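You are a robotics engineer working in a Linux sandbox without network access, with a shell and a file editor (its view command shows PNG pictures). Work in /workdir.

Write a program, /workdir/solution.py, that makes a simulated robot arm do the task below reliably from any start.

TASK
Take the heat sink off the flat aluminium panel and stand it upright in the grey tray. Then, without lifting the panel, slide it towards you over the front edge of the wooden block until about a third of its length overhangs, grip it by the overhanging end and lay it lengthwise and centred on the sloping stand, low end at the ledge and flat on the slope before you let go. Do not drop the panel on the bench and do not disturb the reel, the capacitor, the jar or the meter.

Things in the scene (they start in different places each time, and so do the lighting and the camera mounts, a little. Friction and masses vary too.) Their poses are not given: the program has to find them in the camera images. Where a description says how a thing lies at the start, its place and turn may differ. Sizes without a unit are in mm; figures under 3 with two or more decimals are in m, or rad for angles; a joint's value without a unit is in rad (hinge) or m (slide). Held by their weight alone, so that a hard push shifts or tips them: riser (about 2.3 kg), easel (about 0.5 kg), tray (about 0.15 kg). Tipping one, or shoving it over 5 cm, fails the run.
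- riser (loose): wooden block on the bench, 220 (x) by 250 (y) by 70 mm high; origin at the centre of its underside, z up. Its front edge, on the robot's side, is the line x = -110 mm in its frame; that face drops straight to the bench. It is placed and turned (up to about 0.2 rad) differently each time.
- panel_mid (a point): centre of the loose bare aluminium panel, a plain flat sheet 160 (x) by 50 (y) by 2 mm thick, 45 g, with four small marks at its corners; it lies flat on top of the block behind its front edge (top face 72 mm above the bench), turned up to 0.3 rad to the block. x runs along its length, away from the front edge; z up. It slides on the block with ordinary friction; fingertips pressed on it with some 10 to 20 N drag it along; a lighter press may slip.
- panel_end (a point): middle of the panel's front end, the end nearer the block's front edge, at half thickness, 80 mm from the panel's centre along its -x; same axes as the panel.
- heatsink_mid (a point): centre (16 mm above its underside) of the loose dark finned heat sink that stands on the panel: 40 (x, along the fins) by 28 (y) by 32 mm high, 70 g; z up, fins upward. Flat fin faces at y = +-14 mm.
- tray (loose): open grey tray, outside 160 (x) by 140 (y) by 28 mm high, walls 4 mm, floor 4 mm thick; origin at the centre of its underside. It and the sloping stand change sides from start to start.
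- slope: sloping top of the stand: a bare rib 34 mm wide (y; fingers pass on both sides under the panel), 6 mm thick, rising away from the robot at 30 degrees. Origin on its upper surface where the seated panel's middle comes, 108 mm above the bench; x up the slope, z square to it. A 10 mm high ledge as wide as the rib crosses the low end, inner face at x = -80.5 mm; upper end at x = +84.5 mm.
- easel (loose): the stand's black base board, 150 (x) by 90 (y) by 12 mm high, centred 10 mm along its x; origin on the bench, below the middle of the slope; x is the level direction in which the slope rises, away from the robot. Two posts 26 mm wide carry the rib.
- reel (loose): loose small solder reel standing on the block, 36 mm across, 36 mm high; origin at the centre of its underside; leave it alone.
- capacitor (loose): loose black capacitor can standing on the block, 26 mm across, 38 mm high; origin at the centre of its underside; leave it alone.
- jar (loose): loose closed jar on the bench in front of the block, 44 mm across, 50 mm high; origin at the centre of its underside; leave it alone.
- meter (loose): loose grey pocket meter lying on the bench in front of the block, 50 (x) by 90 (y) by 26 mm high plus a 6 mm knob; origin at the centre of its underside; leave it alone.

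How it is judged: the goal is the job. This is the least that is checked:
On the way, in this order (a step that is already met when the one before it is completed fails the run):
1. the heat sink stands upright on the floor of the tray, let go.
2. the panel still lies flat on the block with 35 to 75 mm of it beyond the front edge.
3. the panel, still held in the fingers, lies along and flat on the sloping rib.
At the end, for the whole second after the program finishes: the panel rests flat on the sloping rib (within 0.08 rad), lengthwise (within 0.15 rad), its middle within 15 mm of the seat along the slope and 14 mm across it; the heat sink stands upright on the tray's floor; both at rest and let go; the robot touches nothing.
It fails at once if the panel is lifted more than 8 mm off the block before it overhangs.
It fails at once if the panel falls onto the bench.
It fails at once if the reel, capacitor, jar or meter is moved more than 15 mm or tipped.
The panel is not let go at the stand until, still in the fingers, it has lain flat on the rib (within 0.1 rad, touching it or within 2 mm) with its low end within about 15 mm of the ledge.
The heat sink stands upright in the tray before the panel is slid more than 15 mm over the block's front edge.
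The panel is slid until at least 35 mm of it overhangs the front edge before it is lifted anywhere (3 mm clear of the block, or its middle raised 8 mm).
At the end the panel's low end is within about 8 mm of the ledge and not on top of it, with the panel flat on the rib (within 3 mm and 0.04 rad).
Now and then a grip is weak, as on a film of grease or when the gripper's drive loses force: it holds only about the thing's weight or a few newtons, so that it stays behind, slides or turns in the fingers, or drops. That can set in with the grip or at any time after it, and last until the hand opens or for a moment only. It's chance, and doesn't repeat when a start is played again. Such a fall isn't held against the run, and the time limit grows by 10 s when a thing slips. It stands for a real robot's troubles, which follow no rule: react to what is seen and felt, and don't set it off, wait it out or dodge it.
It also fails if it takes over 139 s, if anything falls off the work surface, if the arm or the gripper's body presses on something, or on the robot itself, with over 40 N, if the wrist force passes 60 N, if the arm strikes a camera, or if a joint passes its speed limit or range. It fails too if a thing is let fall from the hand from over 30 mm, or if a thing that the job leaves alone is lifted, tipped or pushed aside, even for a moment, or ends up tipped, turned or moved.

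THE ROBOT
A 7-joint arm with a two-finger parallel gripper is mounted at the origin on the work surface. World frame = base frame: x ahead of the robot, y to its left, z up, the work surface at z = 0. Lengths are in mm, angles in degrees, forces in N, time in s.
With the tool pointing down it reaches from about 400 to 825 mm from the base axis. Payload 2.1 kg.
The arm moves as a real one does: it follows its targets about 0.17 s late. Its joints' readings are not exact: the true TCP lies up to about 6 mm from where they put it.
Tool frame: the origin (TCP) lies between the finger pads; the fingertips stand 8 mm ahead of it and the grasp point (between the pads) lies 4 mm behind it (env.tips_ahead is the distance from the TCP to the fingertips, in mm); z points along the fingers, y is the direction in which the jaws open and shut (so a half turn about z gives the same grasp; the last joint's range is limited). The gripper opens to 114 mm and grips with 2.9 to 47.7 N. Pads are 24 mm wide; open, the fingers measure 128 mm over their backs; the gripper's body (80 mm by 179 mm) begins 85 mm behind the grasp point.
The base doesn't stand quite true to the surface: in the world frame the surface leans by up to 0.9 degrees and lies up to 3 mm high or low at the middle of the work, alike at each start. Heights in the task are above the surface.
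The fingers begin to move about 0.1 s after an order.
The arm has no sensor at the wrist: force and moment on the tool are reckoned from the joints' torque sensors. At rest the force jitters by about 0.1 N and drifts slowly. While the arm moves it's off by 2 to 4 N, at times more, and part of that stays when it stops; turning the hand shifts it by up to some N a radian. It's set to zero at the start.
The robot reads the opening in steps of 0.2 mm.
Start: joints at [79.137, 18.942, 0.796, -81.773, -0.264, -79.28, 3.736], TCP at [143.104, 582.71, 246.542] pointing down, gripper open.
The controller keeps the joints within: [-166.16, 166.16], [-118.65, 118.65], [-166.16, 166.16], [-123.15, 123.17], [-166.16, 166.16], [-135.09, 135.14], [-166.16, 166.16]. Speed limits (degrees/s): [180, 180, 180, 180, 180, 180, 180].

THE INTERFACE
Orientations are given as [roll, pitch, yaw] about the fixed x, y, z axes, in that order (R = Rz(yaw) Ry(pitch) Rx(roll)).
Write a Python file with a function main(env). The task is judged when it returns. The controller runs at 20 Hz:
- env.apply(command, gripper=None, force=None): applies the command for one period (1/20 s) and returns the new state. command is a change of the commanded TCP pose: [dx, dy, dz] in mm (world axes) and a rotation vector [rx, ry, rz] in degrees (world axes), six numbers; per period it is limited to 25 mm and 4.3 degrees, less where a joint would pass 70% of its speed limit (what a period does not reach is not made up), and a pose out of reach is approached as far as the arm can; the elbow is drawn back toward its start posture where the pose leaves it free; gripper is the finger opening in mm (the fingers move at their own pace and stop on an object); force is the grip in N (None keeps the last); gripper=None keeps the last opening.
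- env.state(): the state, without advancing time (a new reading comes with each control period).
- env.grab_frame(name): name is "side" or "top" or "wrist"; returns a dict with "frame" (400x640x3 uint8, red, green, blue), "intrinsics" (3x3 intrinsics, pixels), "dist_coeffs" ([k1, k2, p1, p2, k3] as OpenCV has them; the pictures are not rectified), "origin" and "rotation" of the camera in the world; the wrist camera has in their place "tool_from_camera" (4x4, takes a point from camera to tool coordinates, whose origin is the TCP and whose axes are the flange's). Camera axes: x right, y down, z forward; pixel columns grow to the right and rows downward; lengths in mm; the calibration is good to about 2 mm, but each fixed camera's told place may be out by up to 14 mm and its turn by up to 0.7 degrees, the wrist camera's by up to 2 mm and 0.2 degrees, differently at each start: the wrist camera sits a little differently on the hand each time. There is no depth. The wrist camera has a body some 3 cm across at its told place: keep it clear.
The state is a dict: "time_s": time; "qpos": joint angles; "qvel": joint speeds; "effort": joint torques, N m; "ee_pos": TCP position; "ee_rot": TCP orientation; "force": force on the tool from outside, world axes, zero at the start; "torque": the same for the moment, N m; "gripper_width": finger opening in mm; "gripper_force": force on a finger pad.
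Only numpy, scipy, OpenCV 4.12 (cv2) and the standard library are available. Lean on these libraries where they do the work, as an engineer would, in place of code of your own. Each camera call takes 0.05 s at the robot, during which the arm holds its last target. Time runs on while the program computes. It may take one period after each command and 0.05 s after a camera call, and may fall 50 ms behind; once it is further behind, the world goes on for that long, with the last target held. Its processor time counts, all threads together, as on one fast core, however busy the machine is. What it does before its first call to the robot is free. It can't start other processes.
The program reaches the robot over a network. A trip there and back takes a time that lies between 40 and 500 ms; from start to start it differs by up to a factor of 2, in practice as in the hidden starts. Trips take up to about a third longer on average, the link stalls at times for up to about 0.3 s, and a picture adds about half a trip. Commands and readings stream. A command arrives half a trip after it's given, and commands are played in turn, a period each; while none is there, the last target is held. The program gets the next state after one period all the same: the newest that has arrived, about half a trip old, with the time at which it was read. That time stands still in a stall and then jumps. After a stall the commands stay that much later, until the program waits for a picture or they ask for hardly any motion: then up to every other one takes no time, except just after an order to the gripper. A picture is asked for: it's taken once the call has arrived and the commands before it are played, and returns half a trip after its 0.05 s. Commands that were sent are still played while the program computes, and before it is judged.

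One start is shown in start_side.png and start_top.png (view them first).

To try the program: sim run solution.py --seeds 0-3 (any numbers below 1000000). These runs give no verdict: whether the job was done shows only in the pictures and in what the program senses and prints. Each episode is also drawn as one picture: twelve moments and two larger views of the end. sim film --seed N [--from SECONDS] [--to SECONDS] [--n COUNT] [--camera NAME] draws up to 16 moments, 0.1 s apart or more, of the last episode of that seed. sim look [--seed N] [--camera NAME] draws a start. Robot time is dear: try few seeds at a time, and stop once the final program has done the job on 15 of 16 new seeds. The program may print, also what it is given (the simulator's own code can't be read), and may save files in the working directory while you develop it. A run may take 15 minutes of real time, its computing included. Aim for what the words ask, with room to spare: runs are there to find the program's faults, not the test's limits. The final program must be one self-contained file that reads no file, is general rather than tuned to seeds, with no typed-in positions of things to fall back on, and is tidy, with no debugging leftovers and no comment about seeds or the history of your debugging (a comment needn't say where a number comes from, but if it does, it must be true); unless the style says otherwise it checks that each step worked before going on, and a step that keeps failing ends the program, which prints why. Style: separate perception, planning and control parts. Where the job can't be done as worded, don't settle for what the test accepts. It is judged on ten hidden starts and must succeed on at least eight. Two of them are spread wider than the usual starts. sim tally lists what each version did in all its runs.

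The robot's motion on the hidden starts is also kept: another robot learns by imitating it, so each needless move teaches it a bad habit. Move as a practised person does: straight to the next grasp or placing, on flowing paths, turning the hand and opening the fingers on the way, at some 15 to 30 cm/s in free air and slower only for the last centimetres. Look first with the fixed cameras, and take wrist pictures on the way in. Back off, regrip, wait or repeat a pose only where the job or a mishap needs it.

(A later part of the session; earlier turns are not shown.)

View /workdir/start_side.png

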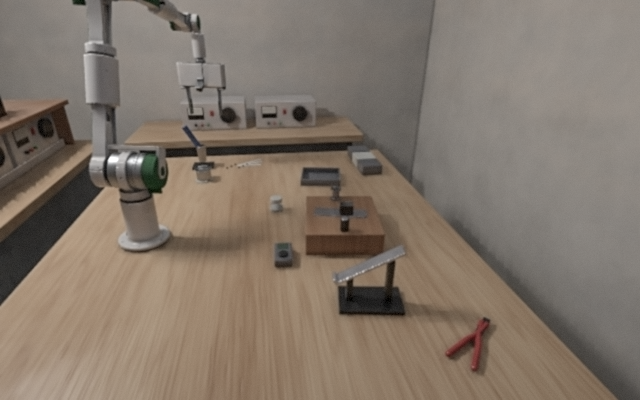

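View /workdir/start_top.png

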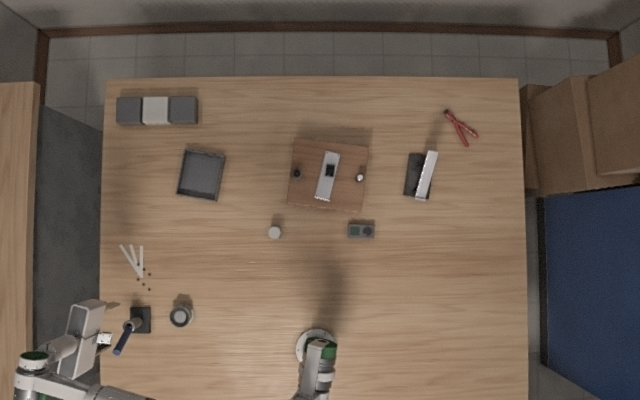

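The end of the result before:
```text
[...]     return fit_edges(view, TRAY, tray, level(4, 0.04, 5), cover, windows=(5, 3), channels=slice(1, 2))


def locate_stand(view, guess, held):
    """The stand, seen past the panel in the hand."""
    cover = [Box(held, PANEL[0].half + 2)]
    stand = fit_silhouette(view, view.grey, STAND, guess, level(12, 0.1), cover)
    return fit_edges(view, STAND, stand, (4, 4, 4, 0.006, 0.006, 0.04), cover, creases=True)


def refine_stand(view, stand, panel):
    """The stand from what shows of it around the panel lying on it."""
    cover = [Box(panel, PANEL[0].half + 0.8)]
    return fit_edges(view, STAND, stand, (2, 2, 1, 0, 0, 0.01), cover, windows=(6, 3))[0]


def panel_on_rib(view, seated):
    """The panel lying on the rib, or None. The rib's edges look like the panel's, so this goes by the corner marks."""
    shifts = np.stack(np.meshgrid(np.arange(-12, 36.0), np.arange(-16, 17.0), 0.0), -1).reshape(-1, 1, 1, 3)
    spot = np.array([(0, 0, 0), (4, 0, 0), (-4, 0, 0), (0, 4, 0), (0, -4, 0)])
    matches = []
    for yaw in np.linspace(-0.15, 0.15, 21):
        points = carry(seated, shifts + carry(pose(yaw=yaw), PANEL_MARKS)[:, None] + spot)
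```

```bash
cd /workdir; sim run solution.py --seeds 200-207
```

```text
seed 200: ran (29.19 s, 0.35 s of it while the program computed)
  peaks (forces smoothed over 0.04 s; joint_speed as a share of its limit): {'wrist_N': 13.49, 'joint_speed': 0.31}
  printed:
     11.4 s  the heat sink stands in the tray
     17.6 s  the panel overhangs by 54 mm
     27.7 s  the panel lies on the stand, -0.5 mm from the ledge and -1.5 mm aside
seed 201: ran (27.25 s, 0.36 s of it while the program computed)
  peaks (forces smoothed over 0.04 s; joint_speed as a share of its limit): {'wrist_N': 14.28, 'joint_speed': 0.3}
  printed:
     11.0 s  the heat sink stands in the tray
     16.5 s  the panel overhangs by 52 mm
     25.8 s  the panel lies on the stand, -0.8 mm from the ledge and -0.4 mm aside
seed 202: ran (28.59 s, 0.36 s of it while the program computed)
  peaks (forces smoothed over 0.04 s; joint_speed as a share of its limit): {'wrist_N': 19.13, 'joint_speed': 0.39}
  printed:
     11.1 s  the heat sink stands in the tray
     17.2 s  the panel overhangs by 51 mm
     27.1 s  the panel lies on the stand, -1.0 mm from the ledge and -1.9 mm aside
seed 203: ran (29.17 s, 0.28 s of it while the program computed)
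  peaks (forces smoothed over 0.04 s; joint_speed as a share of its limit): {'wrist_N': 13.99, 'joint_speed': 0.31}
  printed:
     11.5 s  the heat sink stands in the tray
     17.7 s  the panel overhangs by 55 mm
     27.7 s  the panel lies on the stand, -0.6 mm from the ledge and -0.3 mm aside
seed 204: ran (28.46 s, 0.27 s of it while the program computed)
  peaks (forces smoothed over 0.04 s; joint_speed as a share of its limit): {'wrist_N': 14.63, 'joint_speed': 0.29}
  printed:
     11.2 s  the heat sink stands in the tray
     17.2 s  the panel overhangs by 53 mm
     26.9 s  the panel lies on the stand, -0.9 mm from the ledge and -0.5 mm aside
seed 205: ran (27.73 s, 0.33 s of it while the program computed)
  peaks (forces smoothed over 0.04 s; joint_speed as a share of its limit): {'wrist_N': 13.93, 'joint_speed': 0.31}
  printed:
     10.6 s  the heat sink stands in the tray
     17.1 s  the panel overhangs by 58 mm
     26.2 s  the panel lies on the stand, -1.7 mm from the ledge and 0.6 mm aside
seed 206: ran (27.81 s, 0.4 s of it while the program computed)
  peaks (forces smoothed over 0.04 s; joint_speed as a share of its limit): {'wrist_N': 17.38, 'joint_speed': 0.36}
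  printed:
     11.2 s  the heat sink stands in the tray
     16.9 s  the panel overhangs by 53 mm
     26.3 s  the panel lies on the stand, -0.5 mm from the ledge and -3.1 mm aside
seed 207: ran (36.72 s, 0.26 s of it while the program computed)
  peaks (forces smoothed over 0.04 s; joint_speed as a share of its limit): {'wrist_N': 15.96, 'joint_speed': 0.31}
  printed:
     13.1 s  the heat sink stands in the tray
     19.9 s  the panel overhangs by 52 mm
     23.0 s  panel: it has slipped out of the fingers
     24.7 s  the panel overhangs by 53 mm
     35.1 s  the panel lies on the stand, -2.1 mm from the ledge and -2.4 mm aside
seed 200 drawn, picture: /workdir/pics/film_32_200.png
seed 201 drawn, picture: /workdir/pics/film_32_201.png
seed 202 drawn, picture: /workdir/pics/film_32_202.png
seed 203 drawn, picture: /workdir/pics/film_32_203.png
seed 204 drawn, picture: /workdir/pics/film_32_204.png
seed 205 drawn, picture: /workdir/pics/film_32_205.png
seed 206 drawn, picture: /workdir/pics/film_32_206.png
seed 207 drawn, picture: /workdir/pics/film_32_207.png
8 run
```

```bash
cd /workdir; sim run solution.py --seeds 208-215
```

View /workdir/pics/film_32_207.png

```text
seed 208: ran (29.53 s, 0.29 s of it while the program computed)
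  peaks (forces smoothed over 0.04 s; joint_speed as a share of its limit): {'wrist_N': 14.97, 'joint_speed': 0.33}
  printed:
     11.9 s  the heat sink stands in the tray
     18.5 s  the panel overhangs by 53 mm
     28.0 s  the panel lies on the stand, -1.5 mm from the ledge and -4.2 mm aside
seed 209: ran (30.52 s, 0.38 s of it while the program computed)
  peaks (forces smoothed over 0.04 s; joint_speed as a share of its limit): {'wrist_N': 15.1, 'joint_speed': 0.35}
  printed:
     11.7 s  the heat sink stands in the tray
     18.4 s  the panel overhangs by 52 mm
     29.0 s  the panel lies on the stand, -0.7 mm from the ledge and -1.8 mm aside
seed 210: ran (30.52 s, 0.36 s of it while the program computed)
  peaks (forces smoothed over 0.04 s; joint_speed as a share of its limit): {'wrist_N': 14.88, 'joint_speed': 0.32}
  printed:
     12.5 s  the heat sink stands in the tray
     19.2 s  the panel overhangs by 52 mm
     29.0 s  the panel lies on the stand, -1.1 mm from the ledge and -3.8 mm aside
seed 211: ran (32.61 s, 0.43 s of it while the program computed)
  peaks (forces smoothed over 0.04 s; joint_speed as a share of its limit): {'wrist_N': 14.53, 'joint_speed': 0.3}
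  printed:
     14.2 s  the heat sink stands in the tray
     20.7 s  the panel overhangs by 53 mm
     31.0 s  the panel lies on the stand, -1.0 mm from the ledge and 2.4 mm aside
seed 212: ran (28.87 s, 0.33 s of it while the program computed)
  peaks (forces smoothed over 0.04 s; joint_speed as a share of its limit): {'wrist_N': 17.5, 'joint_speed': 0.31}
  printed:
     11.8 s  the heat sink stands in the tray
     18.3 s  the panel overhangs by 52 mm
     27.4 s  the panel lies on the stand, -0.8 mm from the ledge and -2.8 mm aside
seed 213: ran (29.82 s, 0.37 s of it while the program computed)
  peaks (forces smoothed over 0.04 s; joint_speed as a share of its limit): {'wrist_N': 15.91, 'joint_speed': 0.34}
  printed:
     11.3 s  the heat sink stands in the tray
     17.5 s  the panel overhangs by 53 mm
     28.3 s  the panel lies on the stand, 0.1 mm from the ledge and -0.1 mm aside
seed 214: ran (28.49 s, 0.33 s of it while the program computed)
  peaks (forces smoothed over 0.04 s; joint_speed as a share of its limit): {'wrist_N': 19.52, 'joint_speed': 0.28}
  printed:
     11.0 s  the heat sink stands in the tray
     17.5 s  the panel overhangs by 51 mm
     27.0 s  the panel lies on the stand, -0.5 mm from the ledge and 0.4 mm aside
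seed 215: ran (40.44 s, 0.31 s of it while the program computed)
  peaks (forces smoothed over 0.04 s; joint_speed as a share of its limit): {'wrist_N': 14.82, 'joint_speed': 0.32}
  printed:
     11.8 s  the heat sink stands in the tray
     18.2 s  the panel overhangs by 53 mm
     21.0 s  panel: it has slipped out of the fingers
     22.6 s  the panel overhangs by 54 mm
     25.4 s  panel: the grip is weak, setting it down again
     28.5 s  the panel overhangs by 54 mm
     38.9 s  the panel lies on the stand, -1.7 mm from the ledge and -0.6 mm aside
seed 208 drawn, picture: /workdir/pics/film_40_208.png
seed 209 drawn, picture: /workdir/pics/film_40_209.png
seed 210 drawn, picture: /workdir/pics/film_40_210.png
seed 211 drawn, picture: /workdir/pics/film_40_211.png
seed 212 drawn, picture: /workdir/pics/film_40_212.png
seed 213 drawn, picture: /workdir/pics/film_40_213.png
seed 214 drawn, picture: /workdir/pics/film_40_214.png
seed 215 drawn, picture: /workdir/pics/film_40_215.png
8 run
```

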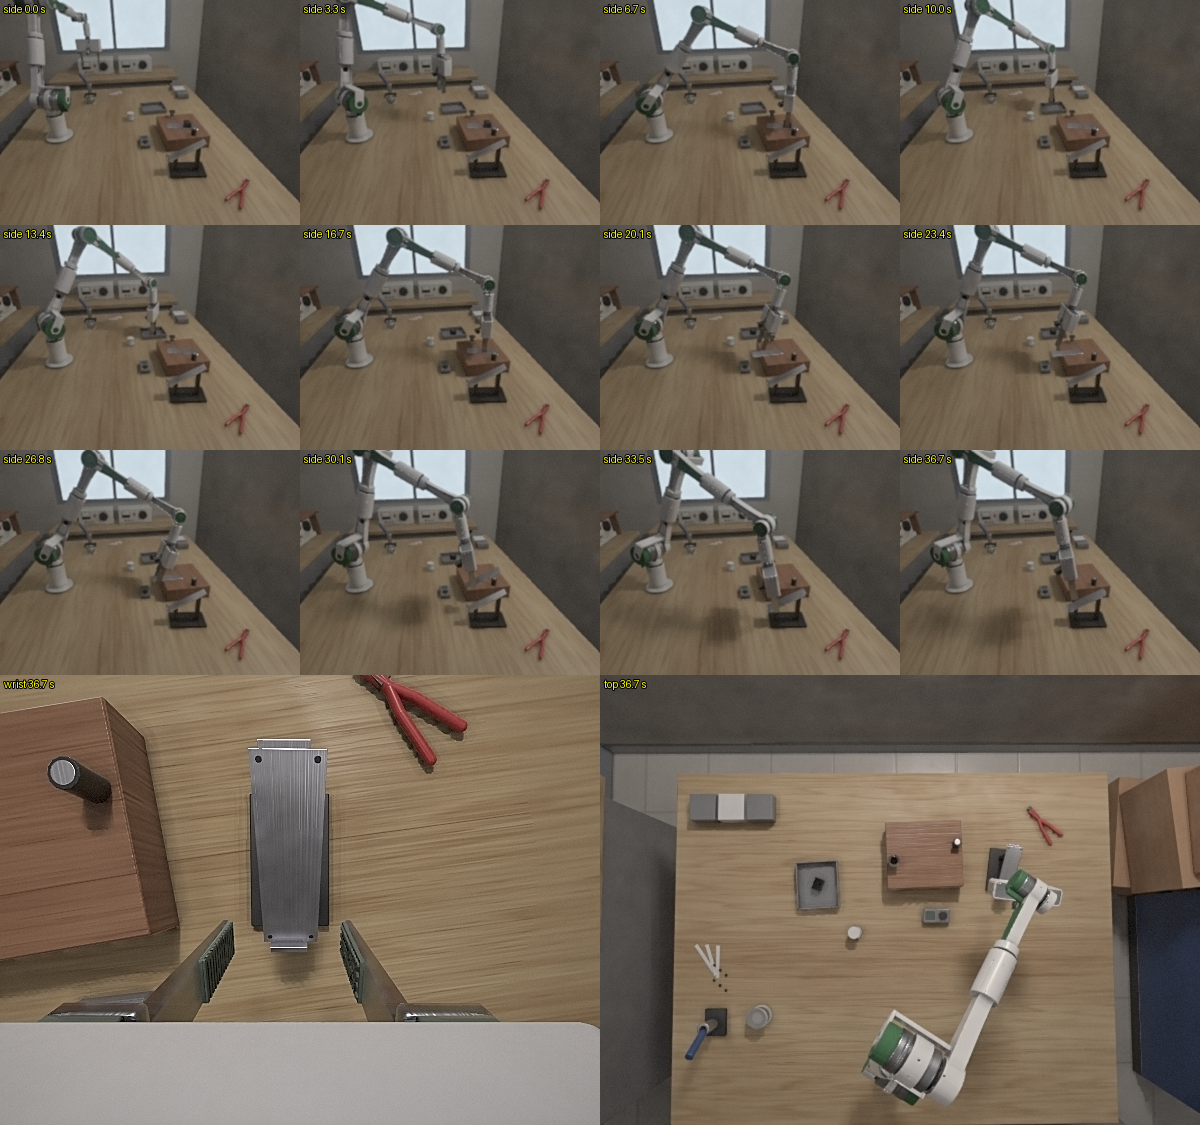

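```bash
cd /workdir; for s in $(seq 200 215); do p=$(sim look --seed $s --camera top | awk '{print $2}'); mv $p dev/s_$s.png; done
python3 - <<'E'
import cv2,glob,numpy as np
T=[];W=[]
for s in range(200,216):
    f=cv2.imread(glob.glob(f'pics/film_*_{s}.png')[0]); e=cv2.resize(f[675:,600:],(640,480)) 
    top=f[675:,600:]; a=cv2.imread(f'dev/s_{s}.png')
    W.append(f[700:990,215:365]); T.append(np.vstack([cv2.resize(a[100:260,140:500],(405,180)),top[112:292,98:503]]))
cv2.imwrite('dev/m.png',np.vstack([np.hstack(T[i:i+4]) for i in range(0,16,4)]))
cv2.imwrite('dev/m2.png',cv2.resize(np.vstack([np.hstack(W[:8]),np.hstack(W[8:])]),None,fx=1.5,fy=1.5))
E
sim film --seed 215 --from 19.5 --to 27 --n 16 --camera wrist; sim tally
```

View /workdir/dev/m.png

View /workdir/dev/m2.png

```text
picture: /workdir/pics/part_1_215.png
versions 1-2: 3 runs
version 3, dev/run.py: 1 runs, on seeds 5; peak wrist force 27 N, highest fall 0 mm, largest shift of a thing to be left alone 0 mm
version 4, dev/run.py: 6 runs, on seeds 6-11; peak wrist force 27 N, highest fall 0 mm, largest shift of a thing to be left alone 0 mm
version 5, dev/run.py: 6 runs, on seeds 12-17; peak wrist force 17 N, highest fall 0 mm, largest shift of a thing to be left alone 0 mm
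version 6, dev/runf_20.py: 1 runs, on seeds 20; peak wrist force 25 N, highest fall 94 mm, largest shift of a thing to be left alone 0 mm
version 7, dev/runf_21.py: 1 runs, on seeds 21; peak wrist force 17 N, highest fall 103 mm, largest shift of a thing to be left alone 0 mm
version 8, dev/runf_22.py: 1 runs, on seeds 22; peak wrist force 14 N, highest fall 97 mm, largest shift of a thing to be left alone 0 mm
version 9, dev/runp.py: 1 runs, on seeds 21; peak wrist force 14 N, highest fall 5 mm, largest shift of a thing to be left alone 0 mm
version 10, dev/runf_21.py: 1 runs, on seeds 21; peak wrist force 28 N, highest fall 92 mm, largest shift of a thing to be left alone 0 mm
version 11, dev/runf_23.py: 1 runs, on seeds 23; peak wrist force 15 N, highest fall 104 mm, largest shift of a thing to be left alone 0 mm
version 12, dev/runp.py: 1 runs, on seeds 24; peak wrist force 17 N, highest fall 0 mm, largest shift of a thing to be left alone 0 mm
version 13, dev/runp.py: 1 runs, on seeds 25; peak wrist force 35 N, highest fall 28 mm, largest shift of a thing to be left alone 0 mm
version 14, solution.py as it stands: 16 runs, on seeds 200-215; peak wrist force 20 N, highest fall 3 mm, largest shift of a thing to be left alone 0 mm
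```

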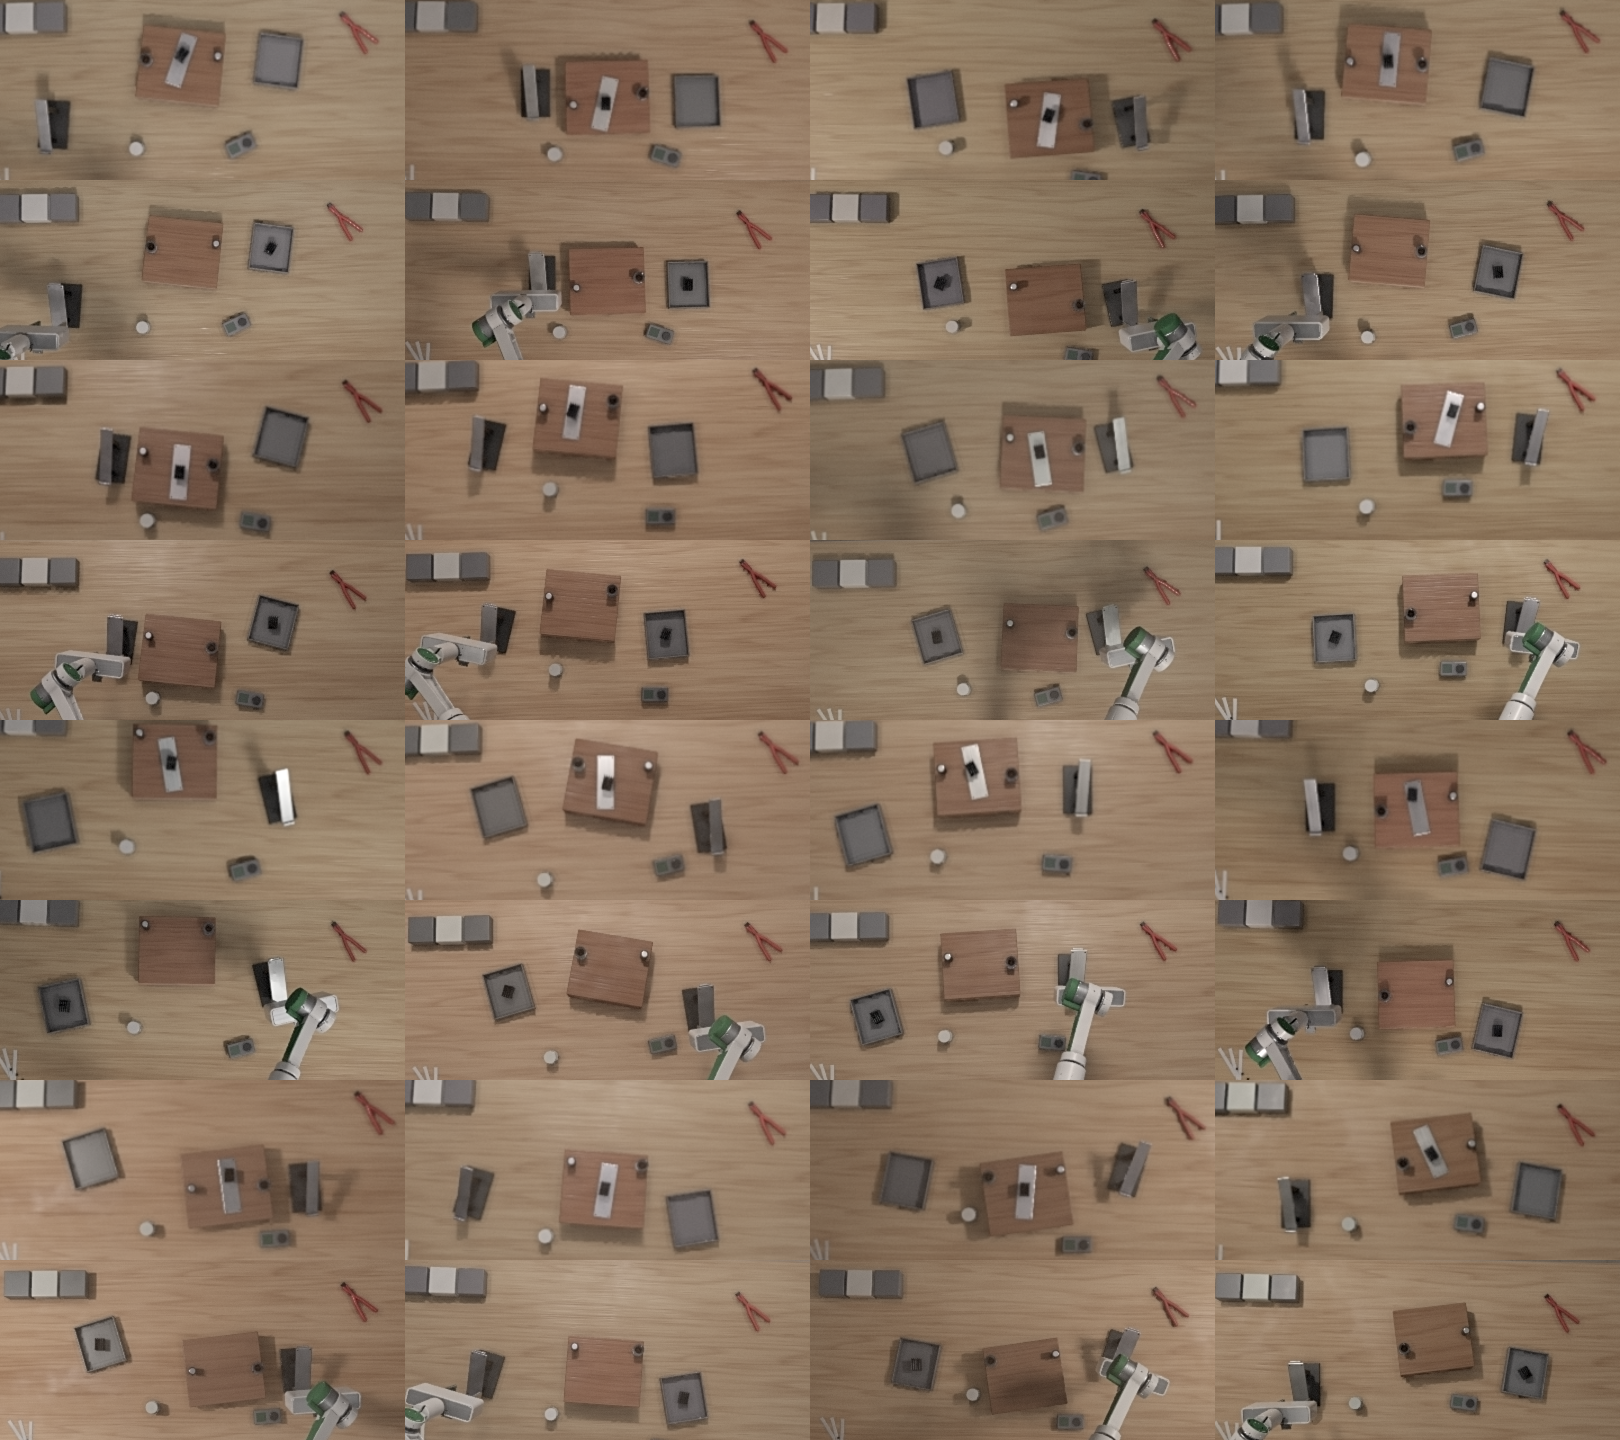

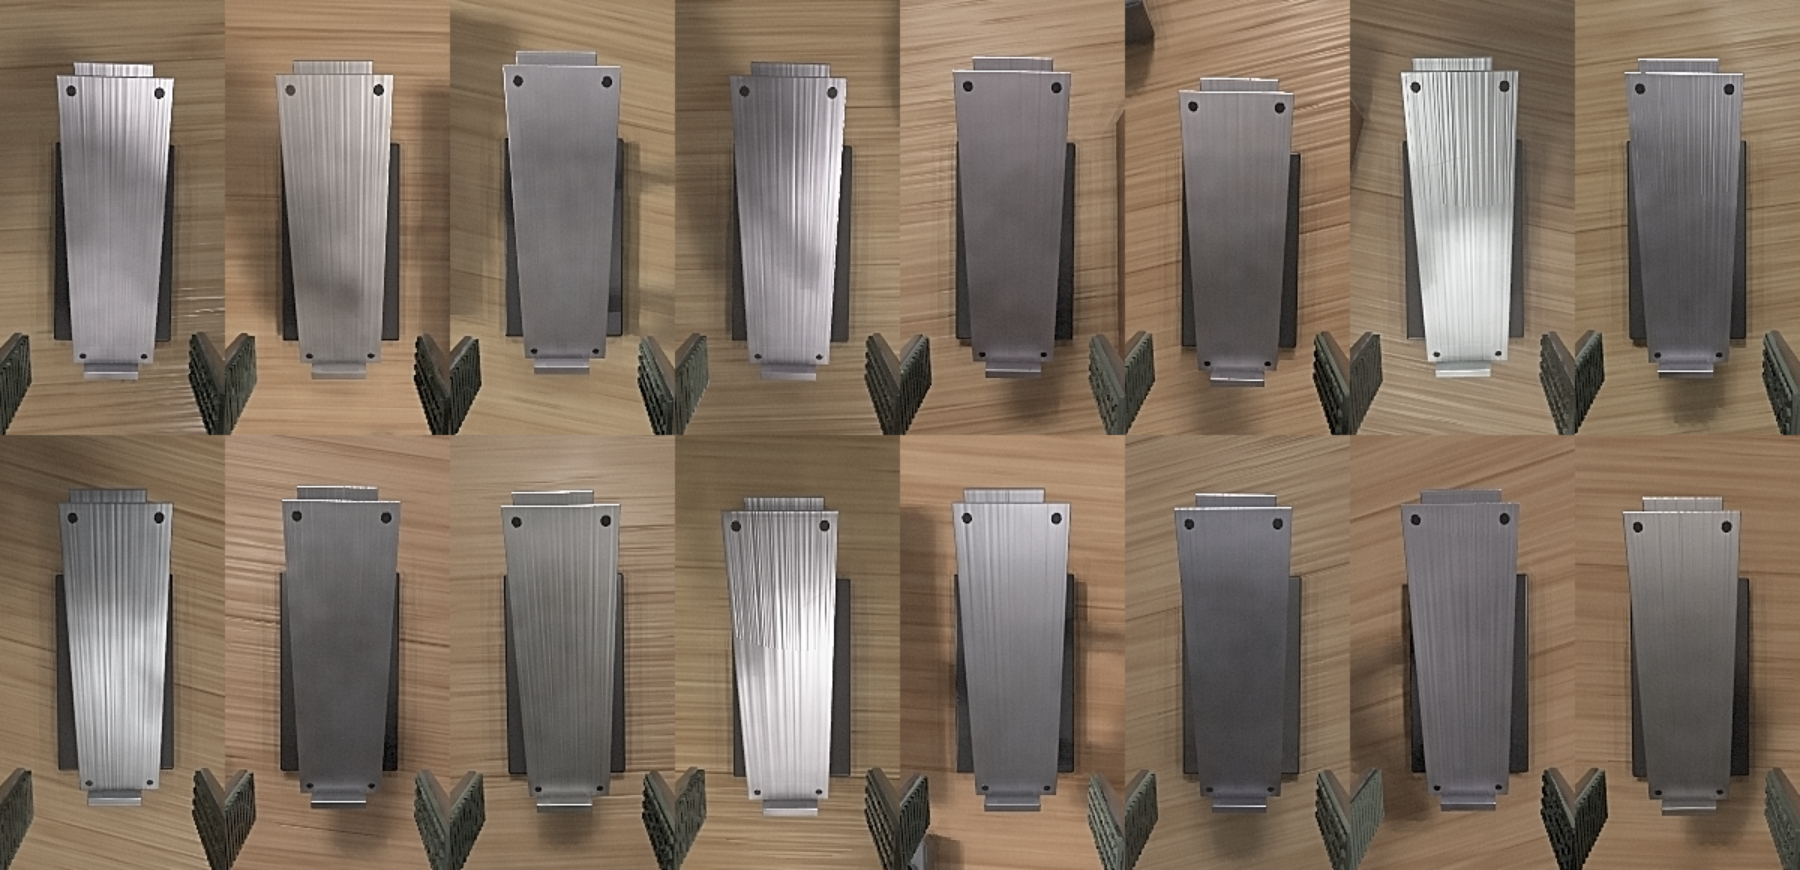

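View /workdir/pics/part_1_215.png

```bash
cd /workdir; grep -n "print(\|open(\|seed" solution.py; wc -l solution.py
```

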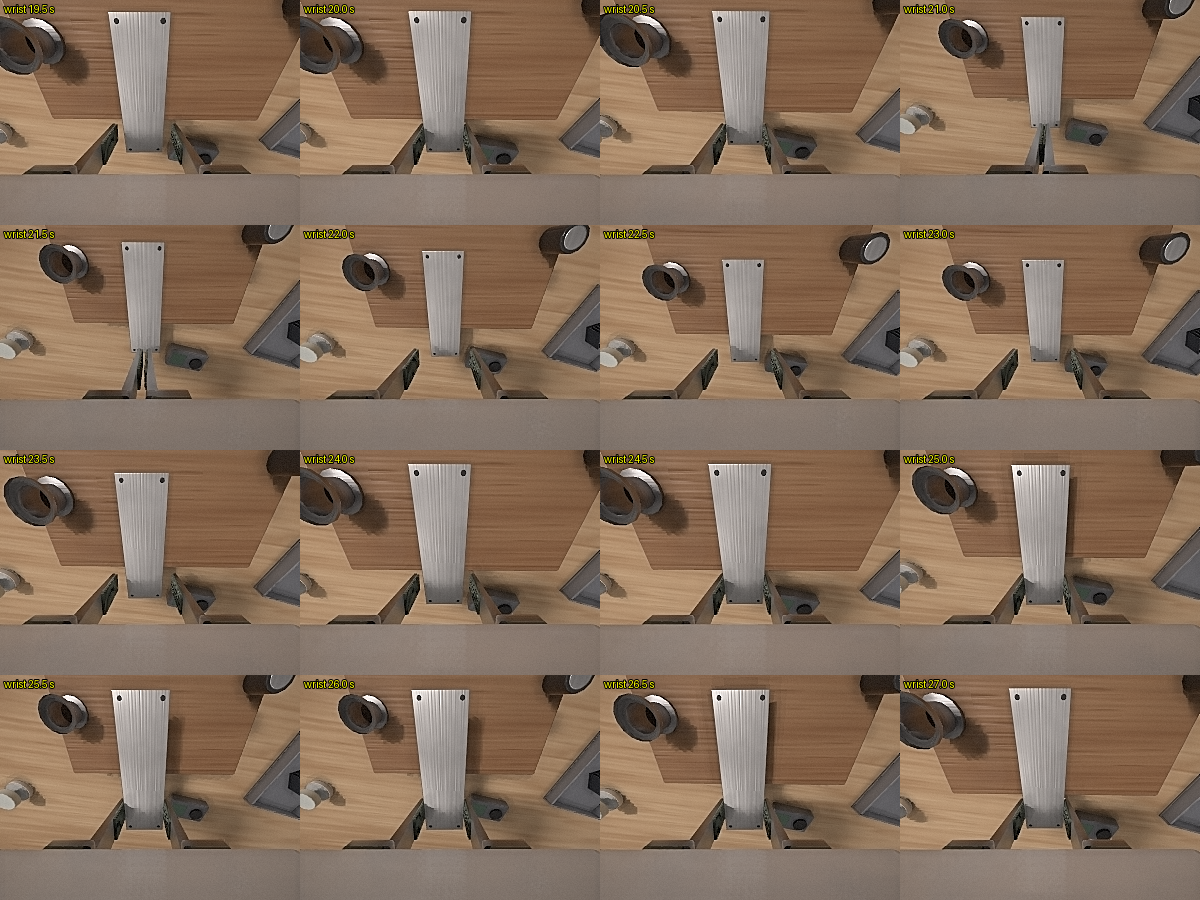

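```text
835:        print(f"{self.arm.state['time_s']:5.1f} s  {text}")
1104:        print(f"Stopped: {reason}")
1104 solution.py
```

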